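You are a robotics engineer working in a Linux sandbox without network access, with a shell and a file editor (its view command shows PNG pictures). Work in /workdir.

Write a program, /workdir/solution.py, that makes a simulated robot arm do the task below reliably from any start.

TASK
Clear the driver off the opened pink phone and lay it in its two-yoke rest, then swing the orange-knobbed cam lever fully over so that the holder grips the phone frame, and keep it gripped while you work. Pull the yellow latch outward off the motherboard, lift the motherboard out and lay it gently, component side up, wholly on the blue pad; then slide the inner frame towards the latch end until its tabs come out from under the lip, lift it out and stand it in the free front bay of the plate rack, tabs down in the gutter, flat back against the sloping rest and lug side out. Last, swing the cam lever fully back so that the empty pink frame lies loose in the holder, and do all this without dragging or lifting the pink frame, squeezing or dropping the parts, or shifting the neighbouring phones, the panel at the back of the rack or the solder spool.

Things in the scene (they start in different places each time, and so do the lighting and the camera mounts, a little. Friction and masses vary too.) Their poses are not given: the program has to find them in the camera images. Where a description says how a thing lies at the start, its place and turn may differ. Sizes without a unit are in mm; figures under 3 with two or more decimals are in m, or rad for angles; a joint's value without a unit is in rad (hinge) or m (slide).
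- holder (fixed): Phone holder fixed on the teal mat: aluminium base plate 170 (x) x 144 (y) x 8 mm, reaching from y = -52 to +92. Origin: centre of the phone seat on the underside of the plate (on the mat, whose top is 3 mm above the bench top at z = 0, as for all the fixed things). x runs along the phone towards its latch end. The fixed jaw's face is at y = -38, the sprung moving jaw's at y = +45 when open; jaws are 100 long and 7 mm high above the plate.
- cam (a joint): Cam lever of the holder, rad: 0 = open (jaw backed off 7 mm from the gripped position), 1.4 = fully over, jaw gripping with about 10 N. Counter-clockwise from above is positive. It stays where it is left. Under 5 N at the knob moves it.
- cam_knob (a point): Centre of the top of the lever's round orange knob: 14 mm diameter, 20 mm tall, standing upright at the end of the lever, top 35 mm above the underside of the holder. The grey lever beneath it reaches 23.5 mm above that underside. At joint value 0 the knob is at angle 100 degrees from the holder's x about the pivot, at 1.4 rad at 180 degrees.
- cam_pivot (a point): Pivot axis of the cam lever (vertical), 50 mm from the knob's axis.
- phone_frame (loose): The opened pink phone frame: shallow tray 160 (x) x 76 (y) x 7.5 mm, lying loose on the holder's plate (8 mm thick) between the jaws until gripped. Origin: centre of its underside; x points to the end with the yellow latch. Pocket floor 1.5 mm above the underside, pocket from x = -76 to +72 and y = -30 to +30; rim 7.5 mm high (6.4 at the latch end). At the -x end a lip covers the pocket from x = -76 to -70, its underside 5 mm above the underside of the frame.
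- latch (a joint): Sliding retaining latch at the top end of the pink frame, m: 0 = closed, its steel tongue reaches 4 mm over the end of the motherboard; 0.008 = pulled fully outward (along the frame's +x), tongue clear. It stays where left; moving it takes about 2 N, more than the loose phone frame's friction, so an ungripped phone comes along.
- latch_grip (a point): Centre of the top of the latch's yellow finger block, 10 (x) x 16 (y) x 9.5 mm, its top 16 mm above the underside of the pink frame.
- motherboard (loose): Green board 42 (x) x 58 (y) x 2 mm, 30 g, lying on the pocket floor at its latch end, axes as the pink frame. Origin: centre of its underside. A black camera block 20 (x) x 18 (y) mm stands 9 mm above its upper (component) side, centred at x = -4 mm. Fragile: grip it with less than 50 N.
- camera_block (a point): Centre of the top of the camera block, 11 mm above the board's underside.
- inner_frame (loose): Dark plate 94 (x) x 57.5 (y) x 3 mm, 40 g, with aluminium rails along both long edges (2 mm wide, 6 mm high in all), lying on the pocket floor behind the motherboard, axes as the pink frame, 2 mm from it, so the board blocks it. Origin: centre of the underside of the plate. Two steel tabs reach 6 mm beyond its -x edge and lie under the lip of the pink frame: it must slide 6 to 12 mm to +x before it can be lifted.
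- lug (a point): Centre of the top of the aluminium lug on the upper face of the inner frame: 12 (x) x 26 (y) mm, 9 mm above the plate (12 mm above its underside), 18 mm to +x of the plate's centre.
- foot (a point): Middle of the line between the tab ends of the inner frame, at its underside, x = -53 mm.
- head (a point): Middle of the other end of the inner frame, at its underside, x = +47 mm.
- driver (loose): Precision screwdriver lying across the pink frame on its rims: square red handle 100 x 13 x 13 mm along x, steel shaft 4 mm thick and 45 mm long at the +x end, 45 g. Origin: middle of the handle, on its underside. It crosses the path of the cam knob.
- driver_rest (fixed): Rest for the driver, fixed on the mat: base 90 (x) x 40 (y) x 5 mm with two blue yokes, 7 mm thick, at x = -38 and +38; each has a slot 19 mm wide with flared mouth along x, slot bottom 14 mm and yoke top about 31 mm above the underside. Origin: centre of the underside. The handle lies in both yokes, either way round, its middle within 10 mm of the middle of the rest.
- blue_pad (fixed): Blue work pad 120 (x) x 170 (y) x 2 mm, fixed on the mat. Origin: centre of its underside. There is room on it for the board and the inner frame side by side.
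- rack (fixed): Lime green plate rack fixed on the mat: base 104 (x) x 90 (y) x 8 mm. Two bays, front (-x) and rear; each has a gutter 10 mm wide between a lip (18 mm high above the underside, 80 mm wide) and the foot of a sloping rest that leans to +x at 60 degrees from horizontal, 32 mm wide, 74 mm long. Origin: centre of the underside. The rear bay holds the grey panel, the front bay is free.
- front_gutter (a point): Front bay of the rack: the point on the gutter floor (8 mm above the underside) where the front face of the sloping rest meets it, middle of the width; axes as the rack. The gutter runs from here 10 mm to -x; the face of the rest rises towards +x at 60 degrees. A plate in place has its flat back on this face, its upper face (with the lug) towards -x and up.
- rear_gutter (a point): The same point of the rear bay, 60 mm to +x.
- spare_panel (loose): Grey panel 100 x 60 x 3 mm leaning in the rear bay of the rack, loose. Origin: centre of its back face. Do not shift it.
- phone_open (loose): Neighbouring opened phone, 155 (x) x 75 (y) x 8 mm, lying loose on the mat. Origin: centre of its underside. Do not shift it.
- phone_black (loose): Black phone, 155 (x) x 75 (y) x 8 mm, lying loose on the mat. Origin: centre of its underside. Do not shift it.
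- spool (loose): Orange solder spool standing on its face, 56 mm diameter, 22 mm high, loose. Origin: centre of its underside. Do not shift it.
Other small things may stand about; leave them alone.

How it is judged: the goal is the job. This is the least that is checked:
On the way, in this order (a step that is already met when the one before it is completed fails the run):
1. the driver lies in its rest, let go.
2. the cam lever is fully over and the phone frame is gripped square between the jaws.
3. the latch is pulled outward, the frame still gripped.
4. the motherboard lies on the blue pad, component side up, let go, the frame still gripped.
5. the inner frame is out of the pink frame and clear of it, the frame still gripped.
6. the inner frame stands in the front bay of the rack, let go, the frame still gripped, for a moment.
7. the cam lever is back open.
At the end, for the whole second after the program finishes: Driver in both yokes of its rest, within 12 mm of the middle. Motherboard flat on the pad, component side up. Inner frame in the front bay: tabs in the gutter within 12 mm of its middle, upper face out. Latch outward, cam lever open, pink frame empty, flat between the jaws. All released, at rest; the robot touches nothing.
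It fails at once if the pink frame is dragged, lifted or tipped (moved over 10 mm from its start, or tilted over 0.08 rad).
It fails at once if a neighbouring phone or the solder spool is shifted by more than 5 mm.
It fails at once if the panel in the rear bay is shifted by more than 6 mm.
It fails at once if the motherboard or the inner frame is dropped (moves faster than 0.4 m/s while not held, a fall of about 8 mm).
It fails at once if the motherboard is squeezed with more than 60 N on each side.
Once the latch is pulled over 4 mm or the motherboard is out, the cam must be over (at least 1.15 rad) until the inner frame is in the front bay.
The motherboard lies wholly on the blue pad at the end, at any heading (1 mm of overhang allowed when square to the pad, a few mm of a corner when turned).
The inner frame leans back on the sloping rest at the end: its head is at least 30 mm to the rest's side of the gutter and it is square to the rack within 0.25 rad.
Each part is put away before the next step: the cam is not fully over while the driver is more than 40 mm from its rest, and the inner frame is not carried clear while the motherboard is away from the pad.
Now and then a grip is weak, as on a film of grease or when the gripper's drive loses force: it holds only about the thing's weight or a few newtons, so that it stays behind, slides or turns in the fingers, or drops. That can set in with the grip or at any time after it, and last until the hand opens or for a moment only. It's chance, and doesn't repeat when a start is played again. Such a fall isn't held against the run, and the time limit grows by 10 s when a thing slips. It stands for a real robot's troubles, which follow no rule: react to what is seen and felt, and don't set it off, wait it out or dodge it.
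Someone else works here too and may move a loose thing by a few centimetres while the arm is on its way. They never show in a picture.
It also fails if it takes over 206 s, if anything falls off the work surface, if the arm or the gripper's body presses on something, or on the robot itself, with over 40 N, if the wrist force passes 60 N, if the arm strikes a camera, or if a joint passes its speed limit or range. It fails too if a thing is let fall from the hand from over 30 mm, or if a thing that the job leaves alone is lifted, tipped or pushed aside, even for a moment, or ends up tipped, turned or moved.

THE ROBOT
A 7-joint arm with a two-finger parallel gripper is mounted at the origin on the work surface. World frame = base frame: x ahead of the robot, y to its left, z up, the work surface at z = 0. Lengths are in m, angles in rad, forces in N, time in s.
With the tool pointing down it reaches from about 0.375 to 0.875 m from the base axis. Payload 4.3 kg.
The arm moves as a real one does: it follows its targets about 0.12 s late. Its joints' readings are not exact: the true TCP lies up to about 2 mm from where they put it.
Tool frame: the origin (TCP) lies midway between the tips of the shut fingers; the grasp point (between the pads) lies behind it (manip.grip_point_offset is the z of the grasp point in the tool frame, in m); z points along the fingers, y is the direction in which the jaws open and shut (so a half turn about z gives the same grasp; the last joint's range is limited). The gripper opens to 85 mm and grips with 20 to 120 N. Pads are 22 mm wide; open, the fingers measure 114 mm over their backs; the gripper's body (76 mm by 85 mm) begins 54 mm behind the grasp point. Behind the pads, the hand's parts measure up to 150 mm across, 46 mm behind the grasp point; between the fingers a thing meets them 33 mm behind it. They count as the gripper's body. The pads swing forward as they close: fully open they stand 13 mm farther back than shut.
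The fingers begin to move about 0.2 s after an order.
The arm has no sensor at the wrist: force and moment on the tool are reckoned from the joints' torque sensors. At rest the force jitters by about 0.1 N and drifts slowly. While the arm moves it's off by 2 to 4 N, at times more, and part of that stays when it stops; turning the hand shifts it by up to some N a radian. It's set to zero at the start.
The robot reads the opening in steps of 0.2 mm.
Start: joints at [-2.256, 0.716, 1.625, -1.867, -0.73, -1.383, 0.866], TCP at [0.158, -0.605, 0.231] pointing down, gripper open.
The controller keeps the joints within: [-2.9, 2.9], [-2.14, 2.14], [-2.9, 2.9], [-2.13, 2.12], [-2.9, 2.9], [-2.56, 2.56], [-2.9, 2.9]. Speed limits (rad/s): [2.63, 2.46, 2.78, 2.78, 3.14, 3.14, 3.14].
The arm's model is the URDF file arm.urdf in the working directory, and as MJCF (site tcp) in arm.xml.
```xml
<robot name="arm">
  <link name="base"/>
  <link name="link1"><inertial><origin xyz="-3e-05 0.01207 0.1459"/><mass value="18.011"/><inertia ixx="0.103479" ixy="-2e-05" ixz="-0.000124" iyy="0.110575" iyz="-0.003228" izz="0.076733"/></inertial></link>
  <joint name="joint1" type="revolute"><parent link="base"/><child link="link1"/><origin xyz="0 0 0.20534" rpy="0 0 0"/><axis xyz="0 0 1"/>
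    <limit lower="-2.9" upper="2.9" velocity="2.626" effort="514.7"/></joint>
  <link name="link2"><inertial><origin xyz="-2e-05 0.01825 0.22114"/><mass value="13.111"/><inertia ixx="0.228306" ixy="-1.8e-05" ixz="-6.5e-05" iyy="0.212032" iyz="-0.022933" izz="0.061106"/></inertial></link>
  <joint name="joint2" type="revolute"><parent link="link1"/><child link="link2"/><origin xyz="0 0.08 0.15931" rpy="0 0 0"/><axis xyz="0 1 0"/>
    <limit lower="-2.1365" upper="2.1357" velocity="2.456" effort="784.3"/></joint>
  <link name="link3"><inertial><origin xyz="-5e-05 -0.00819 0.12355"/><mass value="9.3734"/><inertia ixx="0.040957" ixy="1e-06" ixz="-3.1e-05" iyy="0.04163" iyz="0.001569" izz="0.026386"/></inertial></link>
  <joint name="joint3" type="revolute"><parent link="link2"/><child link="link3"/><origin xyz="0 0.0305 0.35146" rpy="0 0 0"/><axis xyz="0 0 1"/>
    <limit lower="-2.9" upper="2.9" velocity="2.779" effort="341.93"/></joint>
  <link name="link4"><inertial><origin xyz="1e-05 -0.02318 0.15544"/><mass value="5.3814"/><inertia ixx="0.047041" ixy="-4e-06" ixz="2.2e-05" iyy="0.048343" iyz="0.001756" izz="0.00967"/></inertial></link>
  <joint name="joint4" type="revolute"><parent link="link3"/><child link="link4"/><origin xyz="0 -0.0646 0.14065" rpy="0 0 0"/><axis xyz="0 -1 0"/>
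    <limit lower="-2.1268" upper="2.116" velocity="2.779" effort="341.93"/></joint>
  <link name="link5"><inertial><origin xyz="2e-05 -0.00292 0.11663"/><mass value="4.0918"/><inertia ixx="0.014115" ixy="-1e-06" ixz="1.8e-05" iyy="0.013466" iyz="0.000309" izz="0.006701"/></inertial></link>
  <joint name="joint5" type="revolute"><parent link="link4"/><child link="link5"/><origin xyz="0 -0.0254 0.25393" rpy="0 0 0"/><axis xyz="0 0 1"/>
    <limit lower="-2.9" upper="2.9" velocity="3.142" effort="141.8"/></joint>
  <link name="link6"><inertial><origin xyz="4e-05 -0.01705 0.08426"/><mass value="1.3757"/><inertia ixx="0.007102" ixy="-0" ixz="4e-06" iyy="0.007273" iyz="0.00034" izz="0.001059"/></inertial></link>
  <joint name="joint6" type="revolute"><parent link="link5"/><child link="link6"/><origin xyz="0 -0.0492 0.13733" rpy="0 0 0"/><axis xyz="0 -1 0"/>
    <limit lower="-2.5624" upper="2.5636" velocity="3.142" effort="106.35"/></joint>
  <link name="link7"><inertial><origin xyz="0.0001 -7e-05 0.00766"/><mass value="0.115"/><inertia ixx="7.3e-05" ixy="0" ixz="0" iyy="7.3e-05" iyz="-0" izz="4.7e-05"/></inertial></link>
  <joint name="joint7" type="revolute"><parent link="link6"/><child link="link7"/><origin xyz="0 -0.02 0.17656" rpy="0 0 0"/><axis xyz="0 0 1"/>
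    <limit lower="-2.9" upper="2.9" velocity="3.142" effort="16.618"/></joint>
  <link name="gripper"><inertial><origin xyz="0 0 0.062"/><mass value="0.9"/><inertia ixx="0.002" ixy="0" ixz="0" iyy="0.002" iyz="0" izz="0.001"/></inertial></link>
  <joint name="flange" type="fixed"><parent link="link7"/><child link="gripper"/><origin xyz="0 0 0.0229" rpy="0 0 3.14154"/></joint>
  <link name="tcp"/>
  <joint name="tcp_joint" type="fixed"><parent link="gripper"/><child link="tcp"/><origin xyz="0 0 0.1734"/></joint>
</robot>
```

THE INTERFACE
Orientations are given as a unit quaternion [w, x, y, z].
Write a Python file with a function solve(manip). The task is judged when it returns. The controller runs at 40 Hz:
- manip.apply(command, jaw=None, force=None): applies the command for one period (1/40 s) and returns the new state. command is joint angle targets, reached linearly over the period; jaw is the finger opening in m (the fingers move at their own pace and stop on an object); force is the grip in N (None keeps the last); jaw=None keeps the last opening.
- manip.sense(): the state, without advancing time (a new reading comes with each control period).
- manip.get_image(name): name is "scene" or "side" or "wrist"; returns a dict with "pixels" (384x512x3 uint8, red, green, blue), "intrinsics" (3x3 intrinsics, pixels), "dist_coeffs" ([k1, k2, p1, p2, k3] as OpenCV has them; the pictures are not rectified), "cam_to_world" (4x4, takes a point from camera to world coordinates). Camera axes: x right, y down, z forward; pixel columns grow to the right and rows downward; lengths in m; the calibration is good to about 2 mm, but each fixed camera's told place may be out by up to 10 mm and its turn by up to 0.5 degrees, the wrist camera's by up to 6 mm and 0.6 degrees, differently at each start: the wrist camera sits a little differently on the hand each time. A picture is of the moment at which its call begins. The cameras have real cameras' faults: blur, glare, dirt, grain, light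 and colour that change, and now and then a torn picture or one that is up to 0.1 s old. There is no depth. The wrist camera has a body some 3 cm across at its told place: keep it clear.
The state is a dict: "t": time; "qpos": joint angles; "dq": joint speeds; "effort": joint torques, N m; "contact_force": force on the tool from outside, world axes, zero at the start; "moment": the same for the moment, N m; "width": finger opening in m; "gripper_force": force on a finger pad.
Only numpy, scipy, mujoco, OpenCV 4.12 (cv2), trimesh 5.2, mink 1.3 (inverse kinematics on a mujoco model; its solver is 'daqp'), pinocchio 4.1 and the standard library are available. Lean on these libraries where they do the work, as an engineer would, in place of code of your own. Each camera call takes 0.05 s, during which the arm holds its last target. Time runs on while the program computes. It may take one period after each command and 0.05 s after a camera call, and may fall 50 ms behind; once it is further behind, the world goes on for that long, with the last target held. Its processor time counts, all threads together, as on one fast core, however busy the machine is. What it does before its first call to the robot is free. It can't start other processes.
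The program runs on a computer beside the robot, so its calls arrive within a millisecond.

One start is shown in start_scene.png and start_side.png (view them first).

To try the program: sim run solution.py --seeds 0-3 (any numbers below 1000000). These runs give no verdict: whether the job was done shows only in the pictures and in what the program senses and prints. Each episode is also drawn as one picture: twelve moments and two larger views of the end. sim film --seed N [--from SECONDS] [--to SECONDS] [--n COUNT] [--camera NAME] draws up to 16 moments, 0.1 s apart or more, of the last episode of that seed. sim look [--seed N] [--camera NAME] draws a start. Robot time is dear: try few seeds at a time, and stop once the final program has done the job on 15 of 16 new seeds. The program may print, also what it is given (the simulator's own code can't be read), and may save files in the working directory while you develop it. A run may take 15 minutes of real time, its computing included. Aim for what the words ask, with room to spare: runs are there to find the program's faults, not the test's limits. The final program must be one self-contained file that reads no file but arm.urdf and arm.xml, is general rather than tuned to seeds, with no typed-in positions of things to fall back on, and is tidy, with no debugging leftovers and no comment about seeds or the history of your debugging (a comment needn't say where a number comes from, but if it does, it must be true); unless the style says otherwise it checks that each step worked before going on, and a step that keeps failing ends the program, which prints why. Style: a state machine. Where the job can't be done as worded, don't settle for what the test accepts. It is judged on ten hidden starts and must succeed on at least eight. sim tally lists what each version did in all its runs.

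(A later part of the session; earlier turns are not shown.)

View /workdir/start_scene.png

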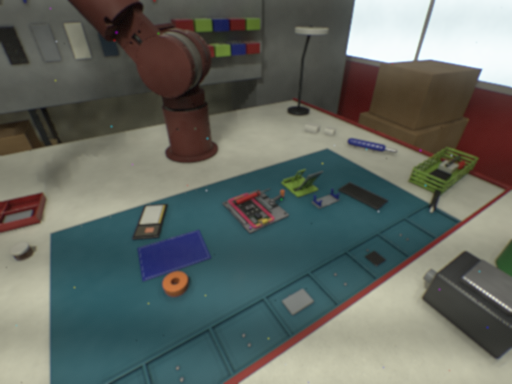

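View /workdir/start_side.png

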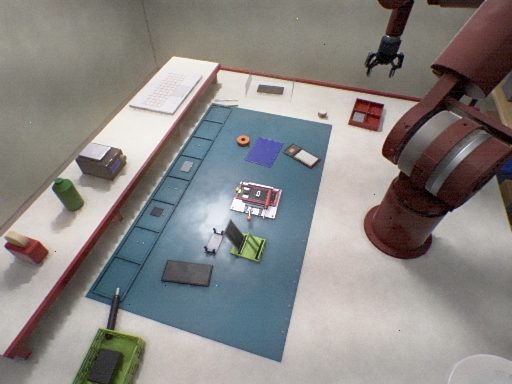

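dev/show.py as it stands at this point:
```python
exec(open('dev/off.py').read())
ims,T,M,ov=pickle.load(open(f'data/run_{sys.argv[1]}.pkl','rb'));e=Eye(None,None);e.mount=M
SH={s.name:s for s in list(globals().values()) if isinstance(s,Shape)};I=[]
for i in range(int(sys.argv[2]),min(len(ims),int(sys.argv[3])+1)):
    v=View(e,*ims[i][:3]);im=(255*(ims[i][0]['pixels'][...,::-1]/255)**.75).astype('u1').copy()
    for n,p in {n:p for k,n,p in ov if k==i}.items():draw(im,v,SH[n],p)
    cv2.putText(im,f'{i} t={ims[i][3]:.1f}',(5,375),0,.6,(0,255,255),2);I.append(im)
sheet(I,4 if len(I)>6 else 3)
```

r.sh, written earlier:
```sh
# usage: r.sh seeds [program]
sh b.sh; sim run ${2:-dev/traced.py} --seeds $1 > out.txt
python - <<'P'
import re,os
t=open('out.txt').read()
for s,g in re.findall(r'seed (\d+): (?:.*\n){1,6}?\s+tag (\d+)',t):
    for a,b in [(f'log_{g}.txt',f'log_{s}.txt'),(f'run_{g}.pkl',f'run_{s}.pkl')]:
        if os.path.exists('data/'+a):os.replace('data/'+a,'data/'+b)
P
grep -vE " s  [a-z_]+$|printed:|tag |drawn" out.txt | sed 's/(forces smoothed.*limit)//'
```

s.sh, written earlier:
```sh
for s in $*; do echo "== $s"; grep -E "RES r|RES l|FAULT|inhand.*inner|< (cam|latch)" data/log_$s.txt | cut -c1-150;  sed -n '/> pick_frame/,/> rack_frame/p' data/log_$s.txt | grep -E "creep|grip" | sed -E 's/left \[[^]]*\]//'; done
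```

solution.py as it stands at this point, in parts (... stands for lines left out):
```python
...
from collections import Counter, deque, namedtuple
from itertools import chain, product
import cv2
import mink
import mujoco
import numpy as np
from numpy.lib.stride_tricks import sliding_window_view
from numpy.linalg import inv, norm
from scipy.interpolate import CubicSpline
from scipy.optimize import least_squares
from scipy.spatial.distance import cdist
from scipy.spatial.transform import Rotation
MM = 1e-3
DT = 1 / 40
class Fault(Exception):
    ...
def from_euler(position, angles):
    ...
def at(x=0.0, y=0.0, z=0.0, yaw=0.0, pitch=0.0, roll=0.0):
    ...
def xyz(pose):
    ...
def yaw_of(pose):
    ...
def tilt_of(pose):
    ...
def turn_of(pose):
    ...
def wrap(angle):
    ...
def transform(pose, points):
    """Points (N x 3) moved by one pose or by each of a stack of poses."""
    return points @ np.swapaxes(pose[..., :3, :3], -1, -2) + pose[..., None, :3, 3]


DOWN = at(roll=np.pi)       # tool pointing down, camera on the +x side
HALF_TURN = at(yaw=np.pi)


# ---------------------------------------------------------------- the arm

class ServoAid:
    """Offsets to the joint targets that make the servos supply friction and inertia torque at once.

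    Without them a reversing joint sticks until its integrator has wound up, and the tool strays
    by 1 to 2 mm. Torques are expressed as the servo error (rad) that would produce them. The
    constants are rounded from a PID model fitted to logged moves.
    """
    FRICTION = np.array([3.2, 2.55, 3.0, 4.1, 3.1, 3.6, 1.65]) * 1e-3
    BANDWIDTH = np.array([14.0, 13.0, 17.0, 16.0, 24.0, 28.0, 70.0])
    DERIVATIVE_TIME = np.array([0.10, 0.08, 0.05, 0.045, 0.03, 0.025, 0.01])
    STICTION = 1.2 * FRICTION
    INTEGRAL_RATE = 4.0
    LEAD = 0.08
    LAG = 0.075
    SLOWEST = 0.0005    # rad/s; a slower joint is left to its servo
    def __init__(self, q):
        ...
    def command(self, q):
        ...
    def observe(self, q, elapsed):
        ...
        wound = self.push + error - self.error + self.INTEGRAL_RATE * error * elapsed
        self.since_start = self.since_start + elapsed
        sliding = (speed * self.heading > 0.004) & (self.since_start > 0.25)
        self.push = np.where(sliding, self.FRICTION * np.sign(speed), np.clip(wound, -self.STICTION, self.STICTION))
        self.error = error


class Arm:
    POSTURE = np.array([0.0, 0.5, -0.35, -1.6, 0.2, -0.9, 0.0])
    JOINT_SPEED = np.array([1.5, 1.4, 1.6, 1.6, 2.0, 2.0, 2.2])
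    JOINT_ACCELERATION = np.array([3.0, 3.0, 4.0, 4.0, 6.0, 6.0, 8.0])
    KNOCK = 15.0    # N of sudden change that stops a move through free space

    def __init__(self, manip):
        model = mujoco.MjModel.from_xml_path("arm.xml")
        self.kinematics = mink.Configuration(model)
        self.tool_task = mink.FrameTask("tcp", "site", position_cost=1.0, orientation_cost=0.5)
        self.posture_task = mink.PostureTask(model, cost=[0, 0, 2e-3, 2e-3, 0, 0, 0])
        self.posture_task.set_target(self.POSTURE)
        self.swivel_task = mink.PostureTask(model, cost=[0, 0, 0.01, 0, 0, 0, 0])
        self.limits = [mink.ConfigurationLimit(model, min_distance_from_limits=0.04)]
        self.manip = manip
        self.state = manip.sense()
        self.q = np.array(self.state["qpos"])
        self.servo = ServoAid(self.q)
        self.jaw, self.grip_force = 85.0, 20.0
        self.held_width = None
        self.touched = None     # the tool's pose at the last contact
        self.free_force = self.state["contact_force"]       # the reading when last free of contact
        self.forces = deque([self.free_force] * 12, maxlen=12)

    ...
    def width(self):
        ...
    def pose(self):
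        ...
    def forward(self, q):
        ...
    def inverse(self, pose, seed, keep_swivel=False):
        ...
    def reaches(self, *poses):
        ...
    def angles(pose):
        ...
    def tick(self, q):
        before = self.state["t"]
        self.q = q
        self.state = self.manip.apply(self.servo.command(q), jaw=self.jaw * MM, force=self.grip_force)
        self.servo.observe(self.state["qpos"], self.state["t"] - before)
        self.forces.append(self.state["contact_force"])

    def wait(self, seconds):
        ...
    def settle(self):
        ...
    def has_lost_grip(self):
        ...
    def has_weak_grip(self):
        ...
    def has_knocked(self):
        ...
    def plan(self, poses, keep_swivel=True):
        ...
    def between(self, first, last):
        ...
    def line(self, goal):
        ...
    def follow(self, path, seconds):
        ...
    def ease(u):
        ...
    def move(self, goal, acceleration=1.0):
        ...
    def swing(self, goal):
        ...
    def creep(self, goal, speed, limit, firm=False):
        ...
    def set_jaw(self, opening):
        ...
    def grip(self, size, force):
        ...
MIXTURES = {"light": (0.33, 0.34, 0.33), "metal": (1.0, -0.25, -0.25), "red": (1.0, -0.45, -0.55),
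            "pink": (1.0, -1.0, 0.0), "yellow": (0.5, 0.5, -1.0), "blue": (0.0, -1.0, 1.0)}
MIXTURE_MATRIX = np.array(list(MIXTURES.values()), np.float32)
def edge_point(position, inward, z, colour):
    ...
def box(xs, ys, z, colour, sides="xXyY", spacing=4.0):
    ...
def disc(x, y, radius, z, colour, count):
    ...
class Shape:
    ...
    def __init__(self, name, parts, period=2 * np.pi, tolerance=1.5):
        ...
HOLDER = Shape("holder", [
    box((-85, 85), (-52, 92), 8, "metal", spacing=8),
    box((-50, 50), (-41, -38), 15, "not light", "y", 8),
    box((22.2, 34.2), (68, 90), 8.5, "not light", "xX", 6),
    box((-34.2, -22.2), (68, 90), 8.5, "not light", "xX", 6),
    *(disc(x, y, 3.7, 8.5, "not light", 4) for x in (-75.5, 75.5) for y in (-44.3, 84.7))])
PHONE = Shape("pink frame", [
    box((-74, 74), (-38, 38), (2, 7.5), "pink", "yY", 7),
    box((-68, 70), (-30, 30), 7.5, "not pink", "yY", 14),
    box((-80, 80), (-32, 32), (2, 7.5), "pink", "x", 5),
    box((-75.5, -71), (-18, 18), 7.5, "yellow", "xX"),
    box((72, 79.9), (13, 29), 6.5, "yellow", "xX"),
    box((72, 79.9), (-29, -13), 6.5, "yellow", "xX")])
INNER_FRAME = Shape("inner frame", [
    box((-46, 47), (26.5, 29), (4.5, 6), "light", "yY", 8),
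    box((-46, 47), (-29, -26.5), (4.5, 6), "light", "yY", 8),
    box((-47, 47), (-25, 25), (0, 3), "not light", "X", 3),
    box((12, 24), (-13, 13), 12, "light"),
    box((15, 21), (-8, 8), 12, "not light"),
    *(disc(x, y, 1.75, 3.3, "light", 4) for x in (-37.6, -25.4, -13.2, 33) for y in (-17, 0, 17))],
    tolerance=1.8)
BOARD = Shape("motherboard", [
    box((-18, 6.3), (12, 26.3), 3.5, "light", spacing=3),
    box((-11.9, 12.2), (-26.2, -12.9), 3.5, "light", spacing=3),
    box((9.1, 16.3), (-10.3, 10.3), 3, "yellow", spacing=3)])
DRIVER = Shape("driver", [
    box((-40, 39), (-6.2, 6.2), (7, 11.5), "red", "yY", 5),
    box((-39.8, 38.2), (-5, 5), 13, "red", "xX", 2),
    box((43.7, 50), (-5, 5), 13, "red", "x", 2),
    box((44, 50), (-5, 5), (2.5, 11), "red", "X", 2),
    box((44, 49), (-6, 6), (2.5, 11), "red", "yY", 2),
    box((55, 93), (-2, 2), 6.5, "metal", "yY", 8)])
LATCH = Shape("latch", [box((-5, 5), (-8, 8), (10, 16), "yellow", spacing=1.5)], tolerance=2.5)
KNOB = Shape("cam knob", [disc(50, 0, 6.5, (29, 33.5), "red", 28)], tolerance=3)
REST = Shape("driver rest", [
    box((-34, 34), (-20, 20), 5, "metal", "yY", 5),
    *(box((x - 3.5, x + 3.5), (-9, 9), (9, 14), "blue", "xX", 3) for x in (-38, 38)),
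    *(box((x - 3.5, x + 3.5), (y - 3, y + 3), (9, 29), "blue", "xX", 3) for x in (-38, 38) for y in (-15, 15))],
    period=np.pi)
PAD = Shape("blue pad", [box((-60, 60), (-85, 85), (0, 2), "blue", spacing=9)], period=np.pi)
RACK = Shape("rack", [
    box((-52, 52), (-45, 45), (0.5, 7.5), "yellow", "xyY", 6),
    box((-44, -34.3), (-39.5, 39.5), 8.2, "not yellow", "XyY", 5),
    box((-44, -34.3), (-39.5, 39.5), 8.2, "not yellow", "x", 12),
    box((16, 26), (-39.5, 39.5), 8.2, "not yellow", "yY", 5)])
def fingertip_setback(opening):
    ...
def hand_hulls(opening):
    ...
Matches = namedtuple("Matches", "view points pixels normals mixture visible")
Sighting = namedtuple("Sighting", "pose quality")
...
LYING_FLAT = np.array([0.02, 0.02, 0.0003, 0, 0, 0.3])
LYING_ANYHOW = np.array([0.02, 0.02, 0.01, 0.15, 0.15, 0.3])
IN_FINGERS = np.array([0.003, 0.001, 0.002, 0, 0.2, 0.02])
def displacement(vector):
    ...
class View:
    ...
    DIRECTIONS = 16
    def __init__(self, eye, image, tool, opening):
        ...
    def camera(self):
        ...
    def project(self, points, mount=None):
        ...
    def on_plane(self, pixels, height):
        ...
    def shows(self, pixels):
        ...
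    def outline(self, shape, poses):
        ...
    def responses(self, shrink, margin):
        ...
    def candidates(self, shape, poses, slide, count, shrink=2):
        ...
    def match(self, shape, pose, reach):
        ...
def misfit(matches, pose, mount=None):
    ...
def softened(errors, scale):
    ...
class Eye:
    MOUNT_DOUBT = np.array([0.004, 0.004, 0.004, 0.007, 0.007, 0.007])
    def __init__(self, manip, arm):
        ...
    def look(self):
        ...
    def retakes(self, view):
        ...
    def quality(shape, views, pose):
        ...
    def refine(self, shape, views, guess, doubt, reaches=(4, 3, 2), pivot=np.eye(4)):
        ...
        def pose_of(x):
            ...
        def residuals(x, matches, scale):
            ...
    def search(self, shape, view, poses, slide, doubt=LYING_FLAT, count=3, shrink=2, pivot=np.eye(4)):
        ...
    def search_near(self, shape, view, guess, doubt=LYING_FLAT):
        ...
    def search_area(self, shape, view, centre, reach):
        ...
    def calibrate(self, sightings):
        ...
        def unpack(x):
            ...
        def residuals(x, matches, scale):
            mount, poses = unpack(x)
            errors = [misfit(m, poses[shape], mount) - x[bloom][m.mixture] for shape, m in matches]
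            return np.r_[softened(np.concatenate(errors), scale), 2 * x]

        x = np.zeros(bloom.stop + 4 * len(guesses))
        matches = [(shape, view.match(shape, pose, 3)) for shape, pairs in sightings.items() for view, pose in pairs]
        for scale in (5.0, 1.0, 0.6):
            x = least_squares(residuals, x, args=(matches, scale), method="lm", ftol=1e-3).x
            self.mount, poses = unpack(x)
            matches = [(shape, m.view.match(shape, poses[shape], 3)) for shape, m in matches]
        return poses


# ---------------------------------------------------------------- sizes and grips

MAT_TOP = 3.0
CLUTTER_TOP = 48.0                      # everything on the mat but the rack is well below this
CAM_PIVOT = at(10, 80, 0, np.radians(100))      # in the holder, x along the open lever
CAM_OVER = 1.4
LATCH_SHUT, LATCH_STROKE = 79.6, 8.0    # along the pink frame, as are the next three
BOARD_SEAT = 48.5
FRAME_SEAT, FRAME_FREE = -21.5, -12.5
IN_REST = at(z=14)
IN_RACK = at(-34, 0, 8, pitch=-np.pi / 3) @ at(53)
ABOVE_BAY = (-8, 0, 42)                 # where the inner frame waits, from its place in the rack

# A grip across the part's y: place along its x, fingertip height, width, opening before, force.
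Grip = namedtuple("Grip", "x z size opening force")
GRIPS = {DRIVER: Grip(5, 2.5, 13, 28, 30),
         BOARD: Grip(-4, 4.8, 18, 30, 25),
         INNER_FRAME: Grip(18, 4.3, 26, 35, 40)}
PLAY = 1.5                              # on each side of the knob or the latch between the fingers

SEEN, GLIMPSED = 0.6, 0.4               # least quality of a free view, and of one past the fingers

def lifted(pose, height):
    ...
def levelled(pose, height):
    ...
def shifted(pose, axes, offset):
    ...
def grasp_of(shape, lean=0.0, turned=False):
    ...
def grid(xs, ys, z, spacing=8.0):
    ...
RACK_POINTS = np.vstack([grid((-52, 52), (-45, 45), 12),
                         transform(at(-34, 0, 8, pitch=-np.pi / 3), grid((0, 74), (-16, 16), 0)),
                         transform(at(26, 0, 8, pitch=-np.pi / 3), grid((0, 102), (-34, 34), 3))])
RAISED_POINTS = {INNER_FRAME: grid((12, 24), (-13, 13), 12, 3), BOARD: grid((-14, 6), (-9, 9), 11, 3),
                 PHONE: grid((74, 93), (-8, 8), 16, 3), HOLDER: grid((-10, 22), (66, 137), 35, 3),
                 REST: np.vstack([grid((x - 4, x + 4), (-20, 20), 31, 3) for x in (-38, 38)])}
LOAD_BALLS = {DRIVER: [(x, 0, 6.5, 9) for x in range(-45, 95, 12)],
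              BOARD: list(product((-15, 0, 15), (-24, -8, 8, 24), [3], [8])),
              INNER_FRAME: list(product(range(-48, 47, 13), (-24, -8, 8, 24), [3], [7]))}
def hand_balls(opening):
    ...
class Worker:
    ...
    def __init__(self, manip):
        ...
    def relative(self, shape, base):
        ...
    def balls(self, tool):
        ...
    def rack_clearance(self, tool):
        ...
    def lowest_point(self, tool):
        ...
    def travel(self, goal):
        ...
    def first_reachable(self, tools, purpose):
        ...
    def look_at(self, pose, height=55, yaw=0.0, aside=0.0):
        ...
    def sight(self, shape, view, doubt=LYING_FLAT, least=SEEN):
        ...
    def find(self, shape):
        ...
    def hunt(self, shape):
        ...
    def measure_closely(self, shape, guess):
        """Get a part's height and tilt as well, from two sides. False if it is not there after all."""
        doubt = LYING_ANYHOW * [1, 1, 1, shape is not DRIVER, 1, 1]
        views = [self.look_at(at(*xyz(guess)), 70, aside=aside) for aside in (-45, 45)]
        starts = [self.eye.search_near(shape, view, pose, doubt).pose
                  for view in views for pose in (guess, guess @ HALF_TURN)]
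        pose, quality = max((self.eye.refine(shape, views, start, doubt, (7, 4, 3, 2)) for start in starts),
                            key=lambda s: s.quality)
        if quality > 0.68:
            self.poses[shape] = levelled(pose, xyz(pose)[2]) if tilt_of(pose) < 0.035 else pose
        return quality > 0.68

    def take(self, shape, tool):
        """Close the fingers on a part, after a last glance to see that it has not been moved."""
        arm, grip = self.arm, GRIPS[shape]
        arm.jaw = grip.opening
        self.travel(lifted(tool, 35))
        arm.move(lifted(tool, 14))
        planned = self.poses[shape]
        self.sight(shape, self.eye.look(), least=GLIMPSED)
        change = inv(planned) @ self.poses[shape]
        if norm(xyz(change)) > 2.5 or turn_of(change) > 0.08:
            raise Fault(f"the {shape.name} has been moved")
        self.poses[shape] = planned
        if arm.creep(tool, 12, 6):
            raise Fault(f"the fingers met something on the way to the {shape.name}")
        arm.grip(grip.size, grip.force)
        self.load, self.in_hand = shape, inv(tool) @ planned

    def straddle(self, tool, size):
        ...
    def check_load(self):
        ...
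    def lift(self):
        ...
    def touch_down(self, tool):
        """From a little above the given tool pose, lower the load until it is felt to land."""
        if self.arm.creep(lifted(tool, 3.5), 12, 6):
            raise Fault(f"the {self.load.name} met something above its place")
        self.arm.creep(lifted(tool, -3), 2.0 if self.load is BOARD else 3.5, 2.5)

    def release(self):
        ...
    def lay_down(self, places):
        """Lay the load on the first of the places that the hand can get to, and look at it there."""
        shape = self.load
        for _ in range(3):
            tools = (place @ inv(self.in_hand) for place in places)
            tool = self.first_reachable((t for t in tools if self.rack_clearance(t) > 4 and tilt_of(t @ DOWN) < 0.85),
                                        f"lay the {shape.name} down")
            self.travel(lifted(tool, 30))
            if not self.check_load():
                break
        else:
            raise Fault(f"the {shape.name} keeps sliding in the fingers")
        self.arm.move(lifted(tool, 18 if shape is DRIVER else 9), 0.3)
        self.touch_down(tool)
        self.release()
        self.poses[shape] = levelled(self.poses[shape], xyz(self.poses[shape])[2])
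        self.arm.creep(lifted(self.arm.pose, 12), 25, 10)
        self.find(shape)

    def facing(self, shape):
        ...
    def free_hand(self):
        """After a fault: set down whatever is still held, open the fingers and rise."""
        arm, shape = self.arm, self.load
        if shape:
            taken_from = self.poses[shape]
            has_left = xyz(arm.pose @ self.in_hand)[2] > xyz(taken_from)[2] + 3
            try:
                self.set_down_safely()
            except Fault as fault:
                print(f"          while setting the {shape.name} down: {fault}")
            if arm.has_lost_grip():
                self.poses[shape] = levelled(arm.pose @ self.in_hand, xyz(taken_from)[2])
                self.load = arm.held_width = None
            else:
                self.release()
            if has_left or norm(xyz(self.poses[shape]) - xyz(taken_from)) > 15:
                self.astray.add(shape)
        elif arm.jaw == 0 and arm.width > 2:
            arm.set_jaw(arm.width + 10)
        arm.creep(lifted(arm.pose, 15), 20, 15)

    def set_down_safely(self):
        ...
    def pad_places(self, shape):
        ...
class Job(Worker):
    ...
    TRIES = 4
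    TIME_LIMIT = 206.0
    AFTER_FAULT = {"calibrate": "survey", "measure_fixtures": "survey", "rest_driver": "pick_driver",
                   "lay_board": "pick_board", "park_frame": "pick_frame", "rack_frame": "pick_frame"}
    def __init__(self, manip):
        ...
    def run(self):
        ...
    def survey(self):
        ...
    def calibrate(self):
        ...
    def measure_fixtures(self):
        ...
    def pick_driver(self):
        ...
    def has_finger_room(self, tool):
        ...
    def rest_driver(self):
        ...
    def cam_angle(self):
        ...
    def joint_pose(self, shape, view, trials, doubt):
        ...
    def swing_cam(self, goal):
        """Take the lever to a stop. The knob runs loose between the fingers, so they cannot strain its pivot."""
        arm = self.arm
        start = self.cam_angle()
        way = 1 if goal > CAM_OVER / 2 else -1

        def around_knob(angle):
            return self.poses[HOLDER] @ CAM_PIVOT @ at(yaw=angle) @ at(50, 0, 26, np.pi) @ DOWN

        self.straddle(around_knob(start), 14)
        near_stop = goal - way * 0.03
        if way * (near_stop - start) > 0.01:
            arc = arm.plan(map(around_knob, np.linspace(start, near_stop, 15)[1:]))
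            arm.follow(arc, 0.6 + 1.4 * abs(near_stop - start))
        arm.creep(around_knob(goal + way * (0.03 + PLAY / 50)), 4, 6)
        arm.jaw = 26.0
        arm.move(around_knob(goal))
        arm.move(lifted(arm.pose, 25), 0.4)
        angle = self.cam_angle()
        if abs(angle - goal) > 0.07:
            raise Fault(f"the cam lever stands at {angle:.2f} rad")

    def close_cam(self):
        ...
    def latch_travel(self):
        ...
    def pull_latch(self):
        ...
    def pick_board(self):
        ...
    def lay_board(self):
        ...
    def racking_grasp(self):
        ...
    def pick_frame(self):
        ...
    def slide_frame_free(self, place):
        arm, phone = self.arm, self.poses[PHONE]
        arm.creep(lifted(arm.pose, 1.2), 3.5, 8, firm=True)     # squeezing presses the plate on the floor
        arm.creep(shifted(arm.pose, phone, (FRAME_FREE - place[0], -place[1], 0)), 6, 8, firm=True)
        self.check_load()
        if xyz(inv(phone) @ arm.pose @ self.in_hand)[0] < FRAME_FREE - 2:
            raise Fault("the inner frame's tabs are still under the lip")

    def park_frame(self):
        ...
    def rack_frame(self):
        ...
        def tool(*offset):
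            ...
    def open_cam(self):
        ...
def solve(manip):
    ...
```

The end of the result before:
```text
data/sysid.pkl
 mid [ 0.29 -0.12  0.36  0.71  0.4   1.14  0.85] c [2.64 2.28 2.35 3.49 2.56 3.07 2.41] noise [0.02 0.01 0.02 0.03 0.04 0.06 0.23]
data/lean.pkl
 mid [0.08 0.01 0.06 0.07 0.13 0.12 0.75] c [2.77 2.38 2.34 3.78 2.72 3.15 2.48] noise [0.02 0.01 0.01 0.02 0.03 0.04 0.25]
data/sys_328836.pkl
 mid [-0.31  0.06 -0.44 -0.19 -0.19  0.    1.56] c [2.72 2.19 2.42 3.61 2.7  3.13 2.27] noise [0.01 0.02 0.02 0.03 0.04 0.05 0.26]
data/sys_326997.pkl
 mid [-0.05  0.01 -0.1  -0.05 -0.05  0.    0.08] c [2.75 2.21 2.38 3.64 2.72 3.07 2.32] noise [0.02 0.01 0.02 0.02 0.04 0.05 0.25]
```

```bash
cd /workdir; python - <<'E'
exec(open('dev/ed.py').read())
between(A,"    FRICTION = ","class Arm:",'''    STIFFNESS = np.array([7400, 11600, 4800, 5000, 2050, 1520, 390])        # N m per rad
    FRICTION = np.array([3.2, 2.6, 2.85, 4.15, 3.1, 3.6, 1.65]) * 1e-3
    BANDWIDTH = np.array([14.0, 13.0, 17.0, 16.0, 24.0, 28.0, 70.0])
    DERIVATIVE_TIME = np.array([0.10, 0.08, 0.05, 0.045, 0.03, 0.025, 0.01])
    INTEGRAL_RATE = 4.0
    LAG = 0.08
    SLOWEST = 0.0005    # rad/s; a slower joint is left to its servo

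    def __init__(self, q):
        self.targets = deque([q] * 3, maxlen=3)
        self.push, self.bias, self.owed, self.offset, self.heading, self.steady_for = np.zeros((6, 7))

    def command(self, q):
        self.targets.append(q)
        oldest, last, _ = self.targets
        speed = (q - last) / DT
        inertia = (q - 2 * last + oldest) / (DT * self.BANDWIDTH) ** 2
        keeps_on = speed * self.heading > 0
        starts = ~keeps_on & (abs(speed) > self.SLOWEST)
        self.heading = np.sign(speed) * (keeps_on | starts)
        self.steady_for = (self.steady_for + DT) * (~starts & (abs(inertia) < 2e-4))
        step = starts * (self.FRICTION * self.heading - self.push)
        self.push, self.owed = self.push + step, self.owed + step
        torque = self.owed + step * self.LAG / DT + inertia
        damping, winding = self.DERIVATIVE_TIME / DT, self.INTEGRAL_RATE * DT
        self.offset = (torque + damping * self.offset) / (1 + damping + winding)
        self.owed = self.owed - winding * self.offset
        return q + self.offset

    def observe(self, torque, speed):
        """Read from the motor torques, less gravity, how hard each servo pushes against friction."""
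        push = torque / self.STIFFNESS - self.bias
        steady = self.steady_for > 0.24
        sliding = steady & (speed * self.heading > 0.006) & (abs(speed) < 0.05)
        self.bias = self.bias + 0.03 * sliding * (push - self.FRICTION * self.heading)
        self.push = np.where(steady, np.clip(push, -1.5 * self.FRICTION, 1.5 * self.FRICTION), self.push)


''')
edit(A,('''        before = self.state["t"]\n''',""),('''        self.servo.observe(self.state["qpos"], self.state["t"] - before)''','''        self.at_rest.qpos[:] = self.state["qpos"]
        mujoco.mj_forward(self.kinematics.model, self.at_rest)
        self.servo.observe(self.state["effort"] - self.at_rest.qfrc_bias, self.state["dq"])'''),
("        self.tool_task = ","        self.at_rest = mujoco.MjData(model)     # for the torques of gravity\n        self.tool_task = "))
edit(J,('''        if arm.creep(tool, 12, 6):
            raise Fault(f"the fingers met something on the way to the {shape.name}")
''','''        if arm.creep(lifted(tool, -0.5), 12, 6):
            raise Fault(f"the fingers met something on the way to the {shape.name}")
        arm.creep(tool, 2.5, 6)     # closing pads press the part down; an arm that last rose gives way
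'''),("Grip(-4, 4.8,","Grip(-4, 5.2,"),("Grip(18, 4.3,","Grip(18, 4.6,"),
("lifted(arm.pose, 1.2), 3.5, 8, firm=True)     # squeezing presses the plate on the floor","lifted(arm.pose, 1.0), 2.0, 8, firm=True)     # off the floor, still below the lip"),
('''            else:
                self.release()
            if has_left''','''            else:
                self.release()
                if not has_left:
                    self.poses[shape][2, 3] = taken_from[2, 3]
                    self.poses[shape][:3, :3] = taken_from[:3, :3]
            if has_left'''))
E
sed -n '/> rest_driver/,/> close_cam/p' data/log_24.txt | cut -c1-160; python dev/show.py 24 11 22
```

View /workdir/m.png

```text
  36.9 > rest_driver
  40.9    inhand 14 driver [ 0.57 -0.2  -0.95  0.   -0.05 -0.  ] 0.906
  43.0   creep [  0.   -0.  -14.5] contact left [ 0.    0.   -2.11] Fmax [-1.95  4.04 29.05] Fend [-0.75 -0.74  4.97] grip 34.128
  43.0 FAULT rest_driver the driver met something above its place
  43.0 > free_hand
  50.5   creep [  0.   0. -17.] contact left [  0.    -0.   -11.13] Fmax [1.42 1.29 4.54] Fend [ 1.28 -0.04  2.33] grip 33.782
  51.8   creep [ 0.  0. 15.]  left [-0. -0.  0.] Fmax [-0.72  2.    1.59] Fend [-0.26  1.4   1.15] grip 0.0
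  51.8 < free_hand None
  51.8 > pick_driver
  53.4    see 15 driver [485.17 395.04  11.62   1.55  -0.    -0.  ] 0.887
  56.4    see 16 driver [485.57 393.87  11.01   1.56   0.06   0.  ] 0.924
  56.4    see 16 driver [485.87 391.27  13.43  -1.58  -0.08  -0.  ] 0.712
  56.5    see 17 driver [485.58 395.77   9.21   1.55  -0.06   0.  ] 1.0
  56.5    see 17 driver [485.71 395.63  10.19  -1.61   0.14   0.  ] 0.697
  56.5    stereo 16 driver [485.2  395.12   7.13   1.55   0.01   0.  ] 0.955
  56.5    stereo 16 driver [484.9  394.66   4.85  -1.6    0.07  -0.  ] 0.689
  56.5    stereo 16 driver [485.19 395.13   7.09   1.55   0.    -0.  ] 0.955
  56.5    stereo 16 driver [484.94 394.68   5.01  -1.6    0.08   0.  ] 0.689
  59.5    see 18 driver [485.08 395.52   7.15   1.55   0.     0.  ] 0.955
  60.8   creep [  0.   0. -14.]  left [ 0.  0. -0.] Fmax [-0.38 -0.7  -2.34] Fend [-1.08 -0.12 -1.01] grip 0.0
  61.3   grip 11.834 force 33.634 peak 34.036 dF [-2.24 -0.77 15.19]
  62.4   creep [ 0.  0. 12.]  left [-0. -0.  0.] Fmax [  2.95   0.52 -16.81] Fend [  2.97   0.48 -16.74] grip 31.828
  62.6    inhand 19 driver [ 0.38 -0.2   0.14  0.   -0.   -0.  ] 0.853
  62.6 < pick_driver rest_driver
  62.6 > rest_driver
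  67.5    inhand 20 driver [ 0.56 -0.02 -0.46  0.   -0.02 -0.  ] 0.906
  69.5   creep [  0.   -0.  -14.5]  left [ 0. -0. -0.] Fmax [ 1.02  1.11 -1.88] Fend [ 0.8   0.42 -0.6 ] grip 31.825
  70.2   creep [ 0.  -0.  -6.5] contact left [-0.   -0.   -6.19] Fmax [-0.76  0.91  9.22] Fend [-0.3   0.29  1.63] grip 32.023
  71.3   creep [ 0.  0. 12.]  left [-0.  0.  0.] Fmax [ 0.25 -1.42 -2.45] Fend [ 1.04 -0.34 -1.74] grip 0.0
  72.9    see 21 driver [ 643.34 -317.36   20.15    1.46    0.      0.  ] 0.985
  73.0    see 22 driver rest [ 643.07 -317.54    2.97    1.45    0.      0.  ] 0.754
  73.0 < rest_driver close_cam
  73.0 RES rest_driver [ 0.2  -0.24  3.18  0.    0.    0.  ]
  73.0 > close_cam
```

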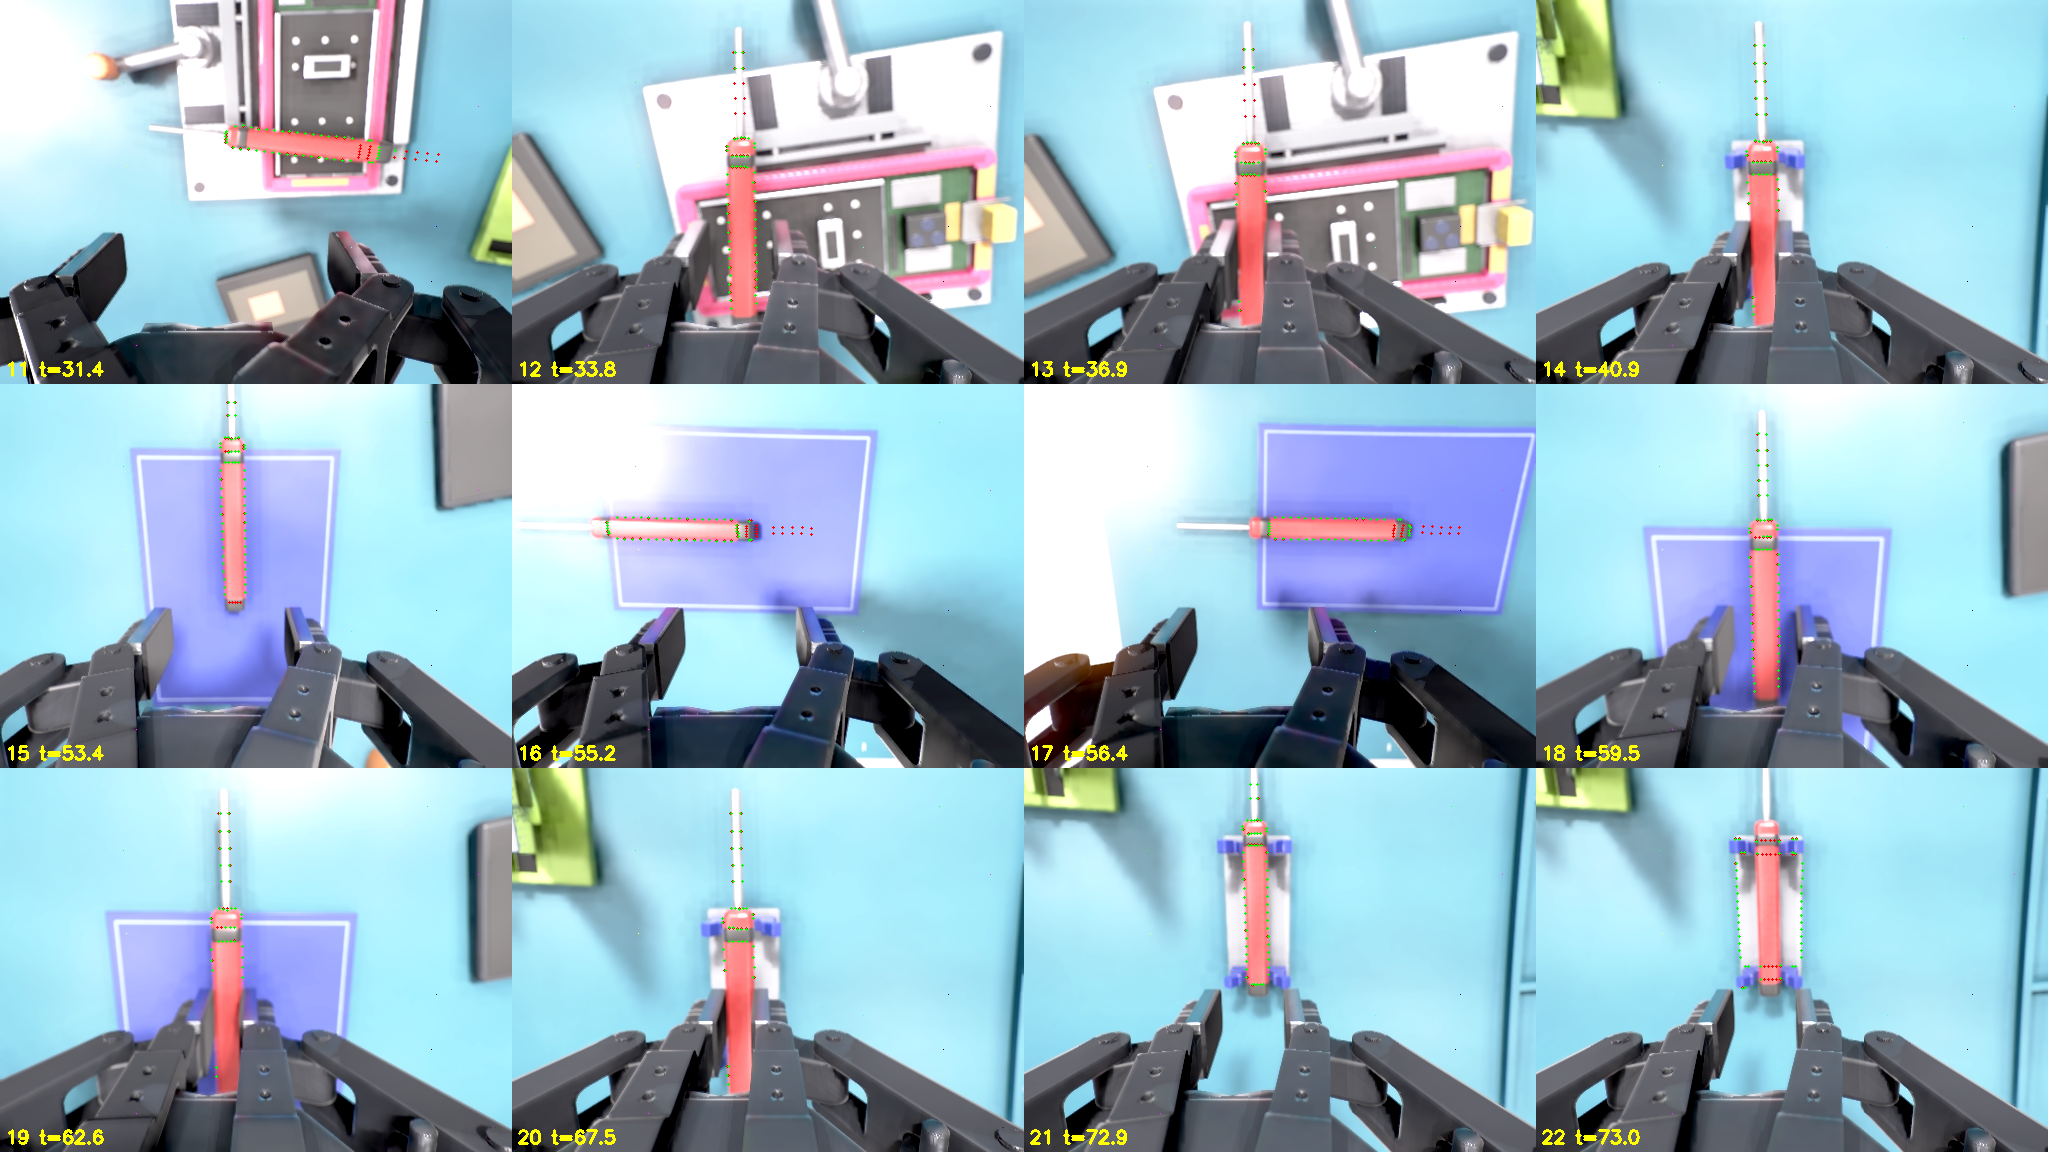

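```bash
cd /workdir; sed -n '/< calibrate/,/> rest_driver/p' data/log_24.txt | grep -E "driver|mount" | cut -c1-160; grep "see [45] driver" data/log_24.txt; python - <<'E'
exec(open('dev/ed.py').read())
edit(J,("            self.poses[shape] = levelled(pose, xyz(pose)[2]) if tilt_of(pose) < 0.035 else pose\n        return quality > 0.68\n",'''            self.poses[shape] = self.settled(pose) if tilt_of(pose) < 0.035 else pose
        return quality > 0.68

    def settled(self, pose):
        """The pose made level and, if a known surface there is at about its height, put on that."""
        heights = [MAT_TOP]
        for shape, half_size, z in SURFACES:
            if np.all(abs(xyz(inv(self.poses[shape]) @ pose)[:2]) < half_size):
                heights = [h for h in heights if h != MAT_TOP] + [xyz(self.poses[shape])[2] + z]
        seen = xyz(pose)[2]
        nearest = min(heights, key=lambda height: abs(height - seen))
        return levelled(pose, nearest if abs(nearest - seen) < 3.5 else seen)
'''),
("ABOVE_BAY = ","SURFACES = [(PAD, (70, 95), 2), (REST, (20, 8), 14), (PHONE, (55, 4), 1.5), (PHONE, (85, 55), 7.5)]\nABOVE_BAY = "),
("        self.poses[shape] = levelled(self.poses[shape], xyz(self.poses[shape])[2])\n","        self.poses[shape] = self.settled(self.poses[shape])\n"),
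("lifted(tool, 3.5), 12, 6)","lifted(tool, 4.5), 10, 5)"),("norm(xyz(change)) > 2.5 or turn_of(change) > 0.08","np.any(abs(xyz(change)[:2]) > (4.5, 2.5)) or turn_of(change) > 0.08"),("abs(angle - goal) > 0.07","abs(angle - goal) > 0.09"))
E
sh r.sh 12,30,6,24; sh s.sh 12 30 6 24
```

```text
  18.7 mount [-2.73 -5.01  2.46 -0.   -0.01  0.  ] holder [616.3  -34.88   2.07   0.04   0.     0.  ]
  18.8    see 0 driver rest [ 643.97 -317.57    2.99    1.45    0.      0.  ] 1.0
  23.3    see 7 driver rest [ 643.26 -318.18    2.97    1.45    0.      0.  ] 1.0
  23.3 < measure_fixtures pick_driver
  23.3 > pick_driver
  26.2    see 8 driver [568.74 -23.78  17.59   1.46   0.     0.  ] 0.591
  28.5    see 9 driver [567.79 -20.45   4.01   1.46   0.     0.  ] 0.833
  28.7    see 9 driver [568.62 -23.04  16.03   1.46   0.     0.  ] 0.924
  28.7    see 9 driver [569.29 -24.05  20.96   1.47   0.05  -0.03] 0.909
  31.4    see 10 driver [569.09 -24.01  21.59   1.47   0.01   0.  ] 0.697
  31.4    see 10 driver [569.36 -13.55  15.29  -1.67  -0.11  -0.  ] 0.652
  31.5    see 11 driver [569.29 -23.1   20.66   1.46  -0.01  -0.  ] 0.909
  31.5    see 11 driver [570.44 -13.26  21.4   -1.68  -0.02  -0.  ] 0.712
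  31.5    stereo 10 driver [569.07 -23.32  20.23   1.46  -0.     0.  ] 0.841
  31.5    stereo 10 driver [569.88 -14.12  18.01  -1.66  -0.16  -0.  ] 0.667
  31.5    stereo 10 driver [569.06 -23.29  20.15   1.46  -0.01  -0.  ] 0.841
  31.5    stereo 10 driver [569.96 -13.91  18.58  -1.67  -0.13  -0.  ] 0.659
  33.8    see 12 driver [568.96 -23.56  20.24   1.47   0.     0.  ] 0.891
  36.9    inhand 13 driver [-0.8  -0.01 -0.37  0.    0.    0.  ] 0.75
  36.9 < pick_driver rest_driver
  36.9 > rest_driver
  18.5    see 4 driver [568.23 -23.73  17.55   1.47   0.     0.  ] 0.864
  18.7    see 5 driver [568.16 -23.8   17.55   1.47   0.     0.  ] 0.939
seed 12: ran (125.77 s, 3.24 s of it while the program computed)
  peaks : {'wrist_N': 15.93, 'joint_speed': 0.69}
    The job is done.
seed 30: ran (120.82 s, 2.82 s of it while the program computed)
  peaks : {'wrist_N': 14.84, 'joint_speed': 0.69}
    The job is done.
seed 6: ran (115.82 s, 2.95 s of it while the program computed)
  peaks : {'wrist_N': 14.55, 'joint_speed': 0.69}
    The job is done.
seed 24: ran (125.93 s, 3.31 s of it while the program computed)
  peaks : {'wrist_N': 13.99, 'joint_speed': 0.69}
    The job is done.
4 run
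== 12
  42.7 RES rest_driver [0.19 0.02 0.02 0.   0.   0.  ]
  45.8 < cam_angle 0.052
  55.4 < cam_angle 1.394
  58.4 < latch_travel 0.004
  67.9 < latch_travel 8.084
  84.1 RES lay_board [  0.58 -32.28   2.     0.     0.     0.  ]
  92.9    inhand 26 inner frame [ 0.12  0.04  0.26 -0.   -0.03 -0.  ] 0.682
  94.2    inhand 27 inner frame [-0.12 -0.09 -0.04  0.   -0.04  0.  ] 0.587
  94.3    inhand 27 inner frame [ 1.05 -0.15 -0.06  0.   -0.02  0.  ] 0.576
  94.3    inhand 27 inner frame [ 5.05 -0.21  1.92  0.   -0.02  0.  ] 0.598
  94.3    inhand 27 inner frame [-4.77  0.09  1.3   0.    0.07  0.  ] 0.549
  99.0    inhand 28 inner frame [-0.65 -0.15  0.25  0.   -0.01  0.  ] 0.775
 107.6 RES rack_frame [ 1.93  0.1   0.48  0.   -0.01  0.01]
 113.2 < cam_angle 1.394
 123.0 < cam_angle -0.007
  89.6   creep [  0.    0.  -14.5]   Fmax [ 1.39  0.82 -0.97] Fend [-0.48 -0.17 -1.47] grip 0.0
  89.9   creep [0.  0.  0.5]   Fmax [-0.33 -0.11  0.3 ] Fend [-0.38 -0.02  0.18] grip 0.0
  90.4   grip 23.668 force 39.053 peak 39.061 dF [0.92 0.13 2.49]
  91.1   creep [0. 0. 1.]   Fmax [-0.59  0.5  -3.74] Fend [-0.97  0.65 -3.62] grip 39.213
  92.7   creep [ 8.72 -0.99  0.  ]   Fmax [-1.12  0.66  0.8 ] Fend [-0.53 -0.18  0.47] grip 39.213
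  94.1   creep [ 0.  0. 12.]   Fmax [ 1.57 -0.65  0.12] Fend [ 0.48 -0.51 -1.09] grip 39.216
== 30
  40.5 RES rest_driver [0.15 0.16 0.04 0.   0.   0.  ]
  42.6 < cam_angle 0.079
  52.2 < cam_angle 1.375
  54.9 < latch_travel 0.04
  64.4 < latch_travel 8.069
  80.5 RES lay_board [  0.43 -32.19   1.98   0.     0.     0.  ]
  89.1    inhand 26 inner frame [-0.26  0.09  0.4   0.   -0.03  0.  ] 0.693
  90.4    inhand 27 inner frame [-0.2  -0.1   0.32  0.   -0.04  0.  ] 0.554
  90.4    inhand 27 inner frame [ 0.83 -0.16  0.13  0.   -0.02  0.  ] 0.565
  90.4    inhand 27 inner frame [ 4.1  -0.14  1.73  0.   -0.01  0.  ] 0.52
  90.4    inhand 27 inner frame [-1.18  0.24  0.4   0.01  0.03  0.01] 0.467
  95.1    inhand 28 inner frame [-0.11 -0.04  0.77  0.   -0.01  0.  ] 0.671
 103.7 RES rack_frame [ 1.92 -0.23  0.66  0.   -0.01  0.  ]
 108.5 < cam_angle 1.372
 118.1 < cam_angle -0.013
  85.8   creep [  0.    0.  -14.5]   Fmax [ 0.66 -1.06 -0.32] Fend [ 0.47 -0.6  -0.31] grip 0.0
  86.2   creep [0.  0.  0.5]   Fmax [-0.   -0.46  0.12] Fend [-0.14 -0.41  0.17] grip 0.0
  86.7   grip 23.668 force 39.089 peak 39.094 dF [0.11 0.26 2.81]
  87.3   creep [0. 0. 1.]   Fmax [-0.05  0.38 -3.67] Fend [ 0.03  0.31 -3.64] grip 39.223
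  88.9   creep [8.33 0.62 0.  ]   Fmax [ 0.23  1.51 -0.78] Fend [-0.16  1.45 -0.6 ] grip 39.245
  90.2   creep [ 0.  0. 12.]   Fmax [-0.84 -1.27 -0.64] Fend [ 0.1  -0.45 -0.54] grip 39.245
== 6
  40.7 RES rest_driver [ 0.09  0.14 -0.01  0.01  0.    0.  ]
  42.6 < cam_angle 0.035
  52.1 < cam_angle 1.395
  54.7 < latch_travel 0.029
  63.9 < latch_travel 7.921
  80.0 RES lay_board [ 0.28 32.19  2.01  0.    0.    0.  ]
  88.3    inhand 26 inner frame [ 1.37 -0.03  1.83  0.    0.03  0.  ] 0.587
  88.3    inhand 26 inner frame [ 0.77 -0.13  0.96  0.    0.02  0.  ] 0.62
  88.3    inhand 26 inner frame [4.04 0.11 2.16 0.   0.01 0.  ] 0.492
  88.3    inhand 26 inner frame [ 0.16  0.02 -1.46  0.    0.01  0.  ] 0.444
  89.6    inhand 27 inner frame [ 2.25 -0.06  1.75  0.    0.02  0.  ] 0.603
  92.8    inhand 28 inner frame [-0.88 -0.08  0.24  0.   -0.01  0.  ] 0.642
 101.5 RES rack_frame [ 0.97 -0.17  0.43  0.   -0.    0.  ]
 103.4 < cam_angle 1.393
 113.1 < cam_angle -0.011
  84.9   creep [  0.    0.  -14.5]   Fmax [ 1.17 -0.55 -1.32] Fend [ 0.2  -0.23 -0.85] grip 0.0
  85.3   creep [0.  0.  0.5]   Fmax [-0.35  0.49  0.28] Fend [-0.36  0.33  0.07] grip 0.0
  85.8   grip 23.668 force 39.085 peak 39.089 dF [0.2  0.56 2.75]
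  86.5   creep [0. 0. 1.]   Fmax [-0.09 -0.45 -3.06] Fend [-0.87 -0.81 -2.45] grip 39.216
  88.1   creep [ 8.78 -0.94  0.  ]   Fmax [ 0.31 -0.53 -0.57] Fend [-0.55 -0.13 -0.51] grip 39.239
  89.5   creep [ 0.  0. 12.]   Fmax [-0.5  -0.81 -1.69] Fend [ 0.11 -0.79 -1.22] grip 39.24
== 24
  46.8 RES rest_driver [-0.31 -0.03  0.06  0.01  0.    0.  ]
  50.5 < cam_angle 0.018
  60.4 < cam_angle 1.354
  63.1 < latch_travel 0.362
  72.3 < latch_travel 8.445
  88.7 RES lay_board [-0.88 31.42  2.05  3.14  0.    0.  ]
  97.5    inhand 28 inner frame [-0.42  0.21  0.36  0.   -0.04  0.  ] 0.66
  98.9    inhand 29 inner frame [1.3  0.07 2.23 0.01 0.02 0.01] 0.516
  99.0    inhand 29 inner frame [ 0.71  0.16  0.18  0.   -0.02  0.  ] 0.559
  99.0    inhand 29 inner frame [ 3.6   0.09  1.35 -0.   -0.01 -0.  ] 0.497
  99.0    inhand 29 inner frame [-2.23  0.63  0.62 -0.    0.04 -0.  ] 0.425
 102.5    inhand 30 inner frame [-0.98  0.09  0.8   0.   -0.02  0.  ] 0.76
 111.6 RES rack_frame [-0.32  0.02  0.27  0.    0.02  0.01]
 113.6 < cam_angle 1.354
 123.2 < cam_angle -0.017
  94.3   creep [  0.    0.  -14.5]   Fmax [ 2.03 -1.21 -3.21] Fend [ 2.   -1.25 -3.02] grip 0.0
  94.7   creep [0.  0.  0.5]   Fmax [0.46 0.21 0.11] Fend [0.46 0.21 0.11] grip 0.0
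  95.2   grip 23.862 force 39.191 peak 39.193 dF [-0.49 -0.02 -0.28]
  95.9   creep [0. 0. 1.]   Fmax [0.   0.96 0.76] Fend [-0.02  0.88  0.71] grip 21.797
  97.4   creep [8.03 0.41 0.  ]   Fmax [-2.65  0.21  0.35] Fend [-2.49  0.12  0.27] grip 21.797
  98.7   creep [ 0.  0. 12.]   Fmax [-0.98 -1.47 -0.57] Fend [-0.74 -1.38 -0.51] grip 21.798
```

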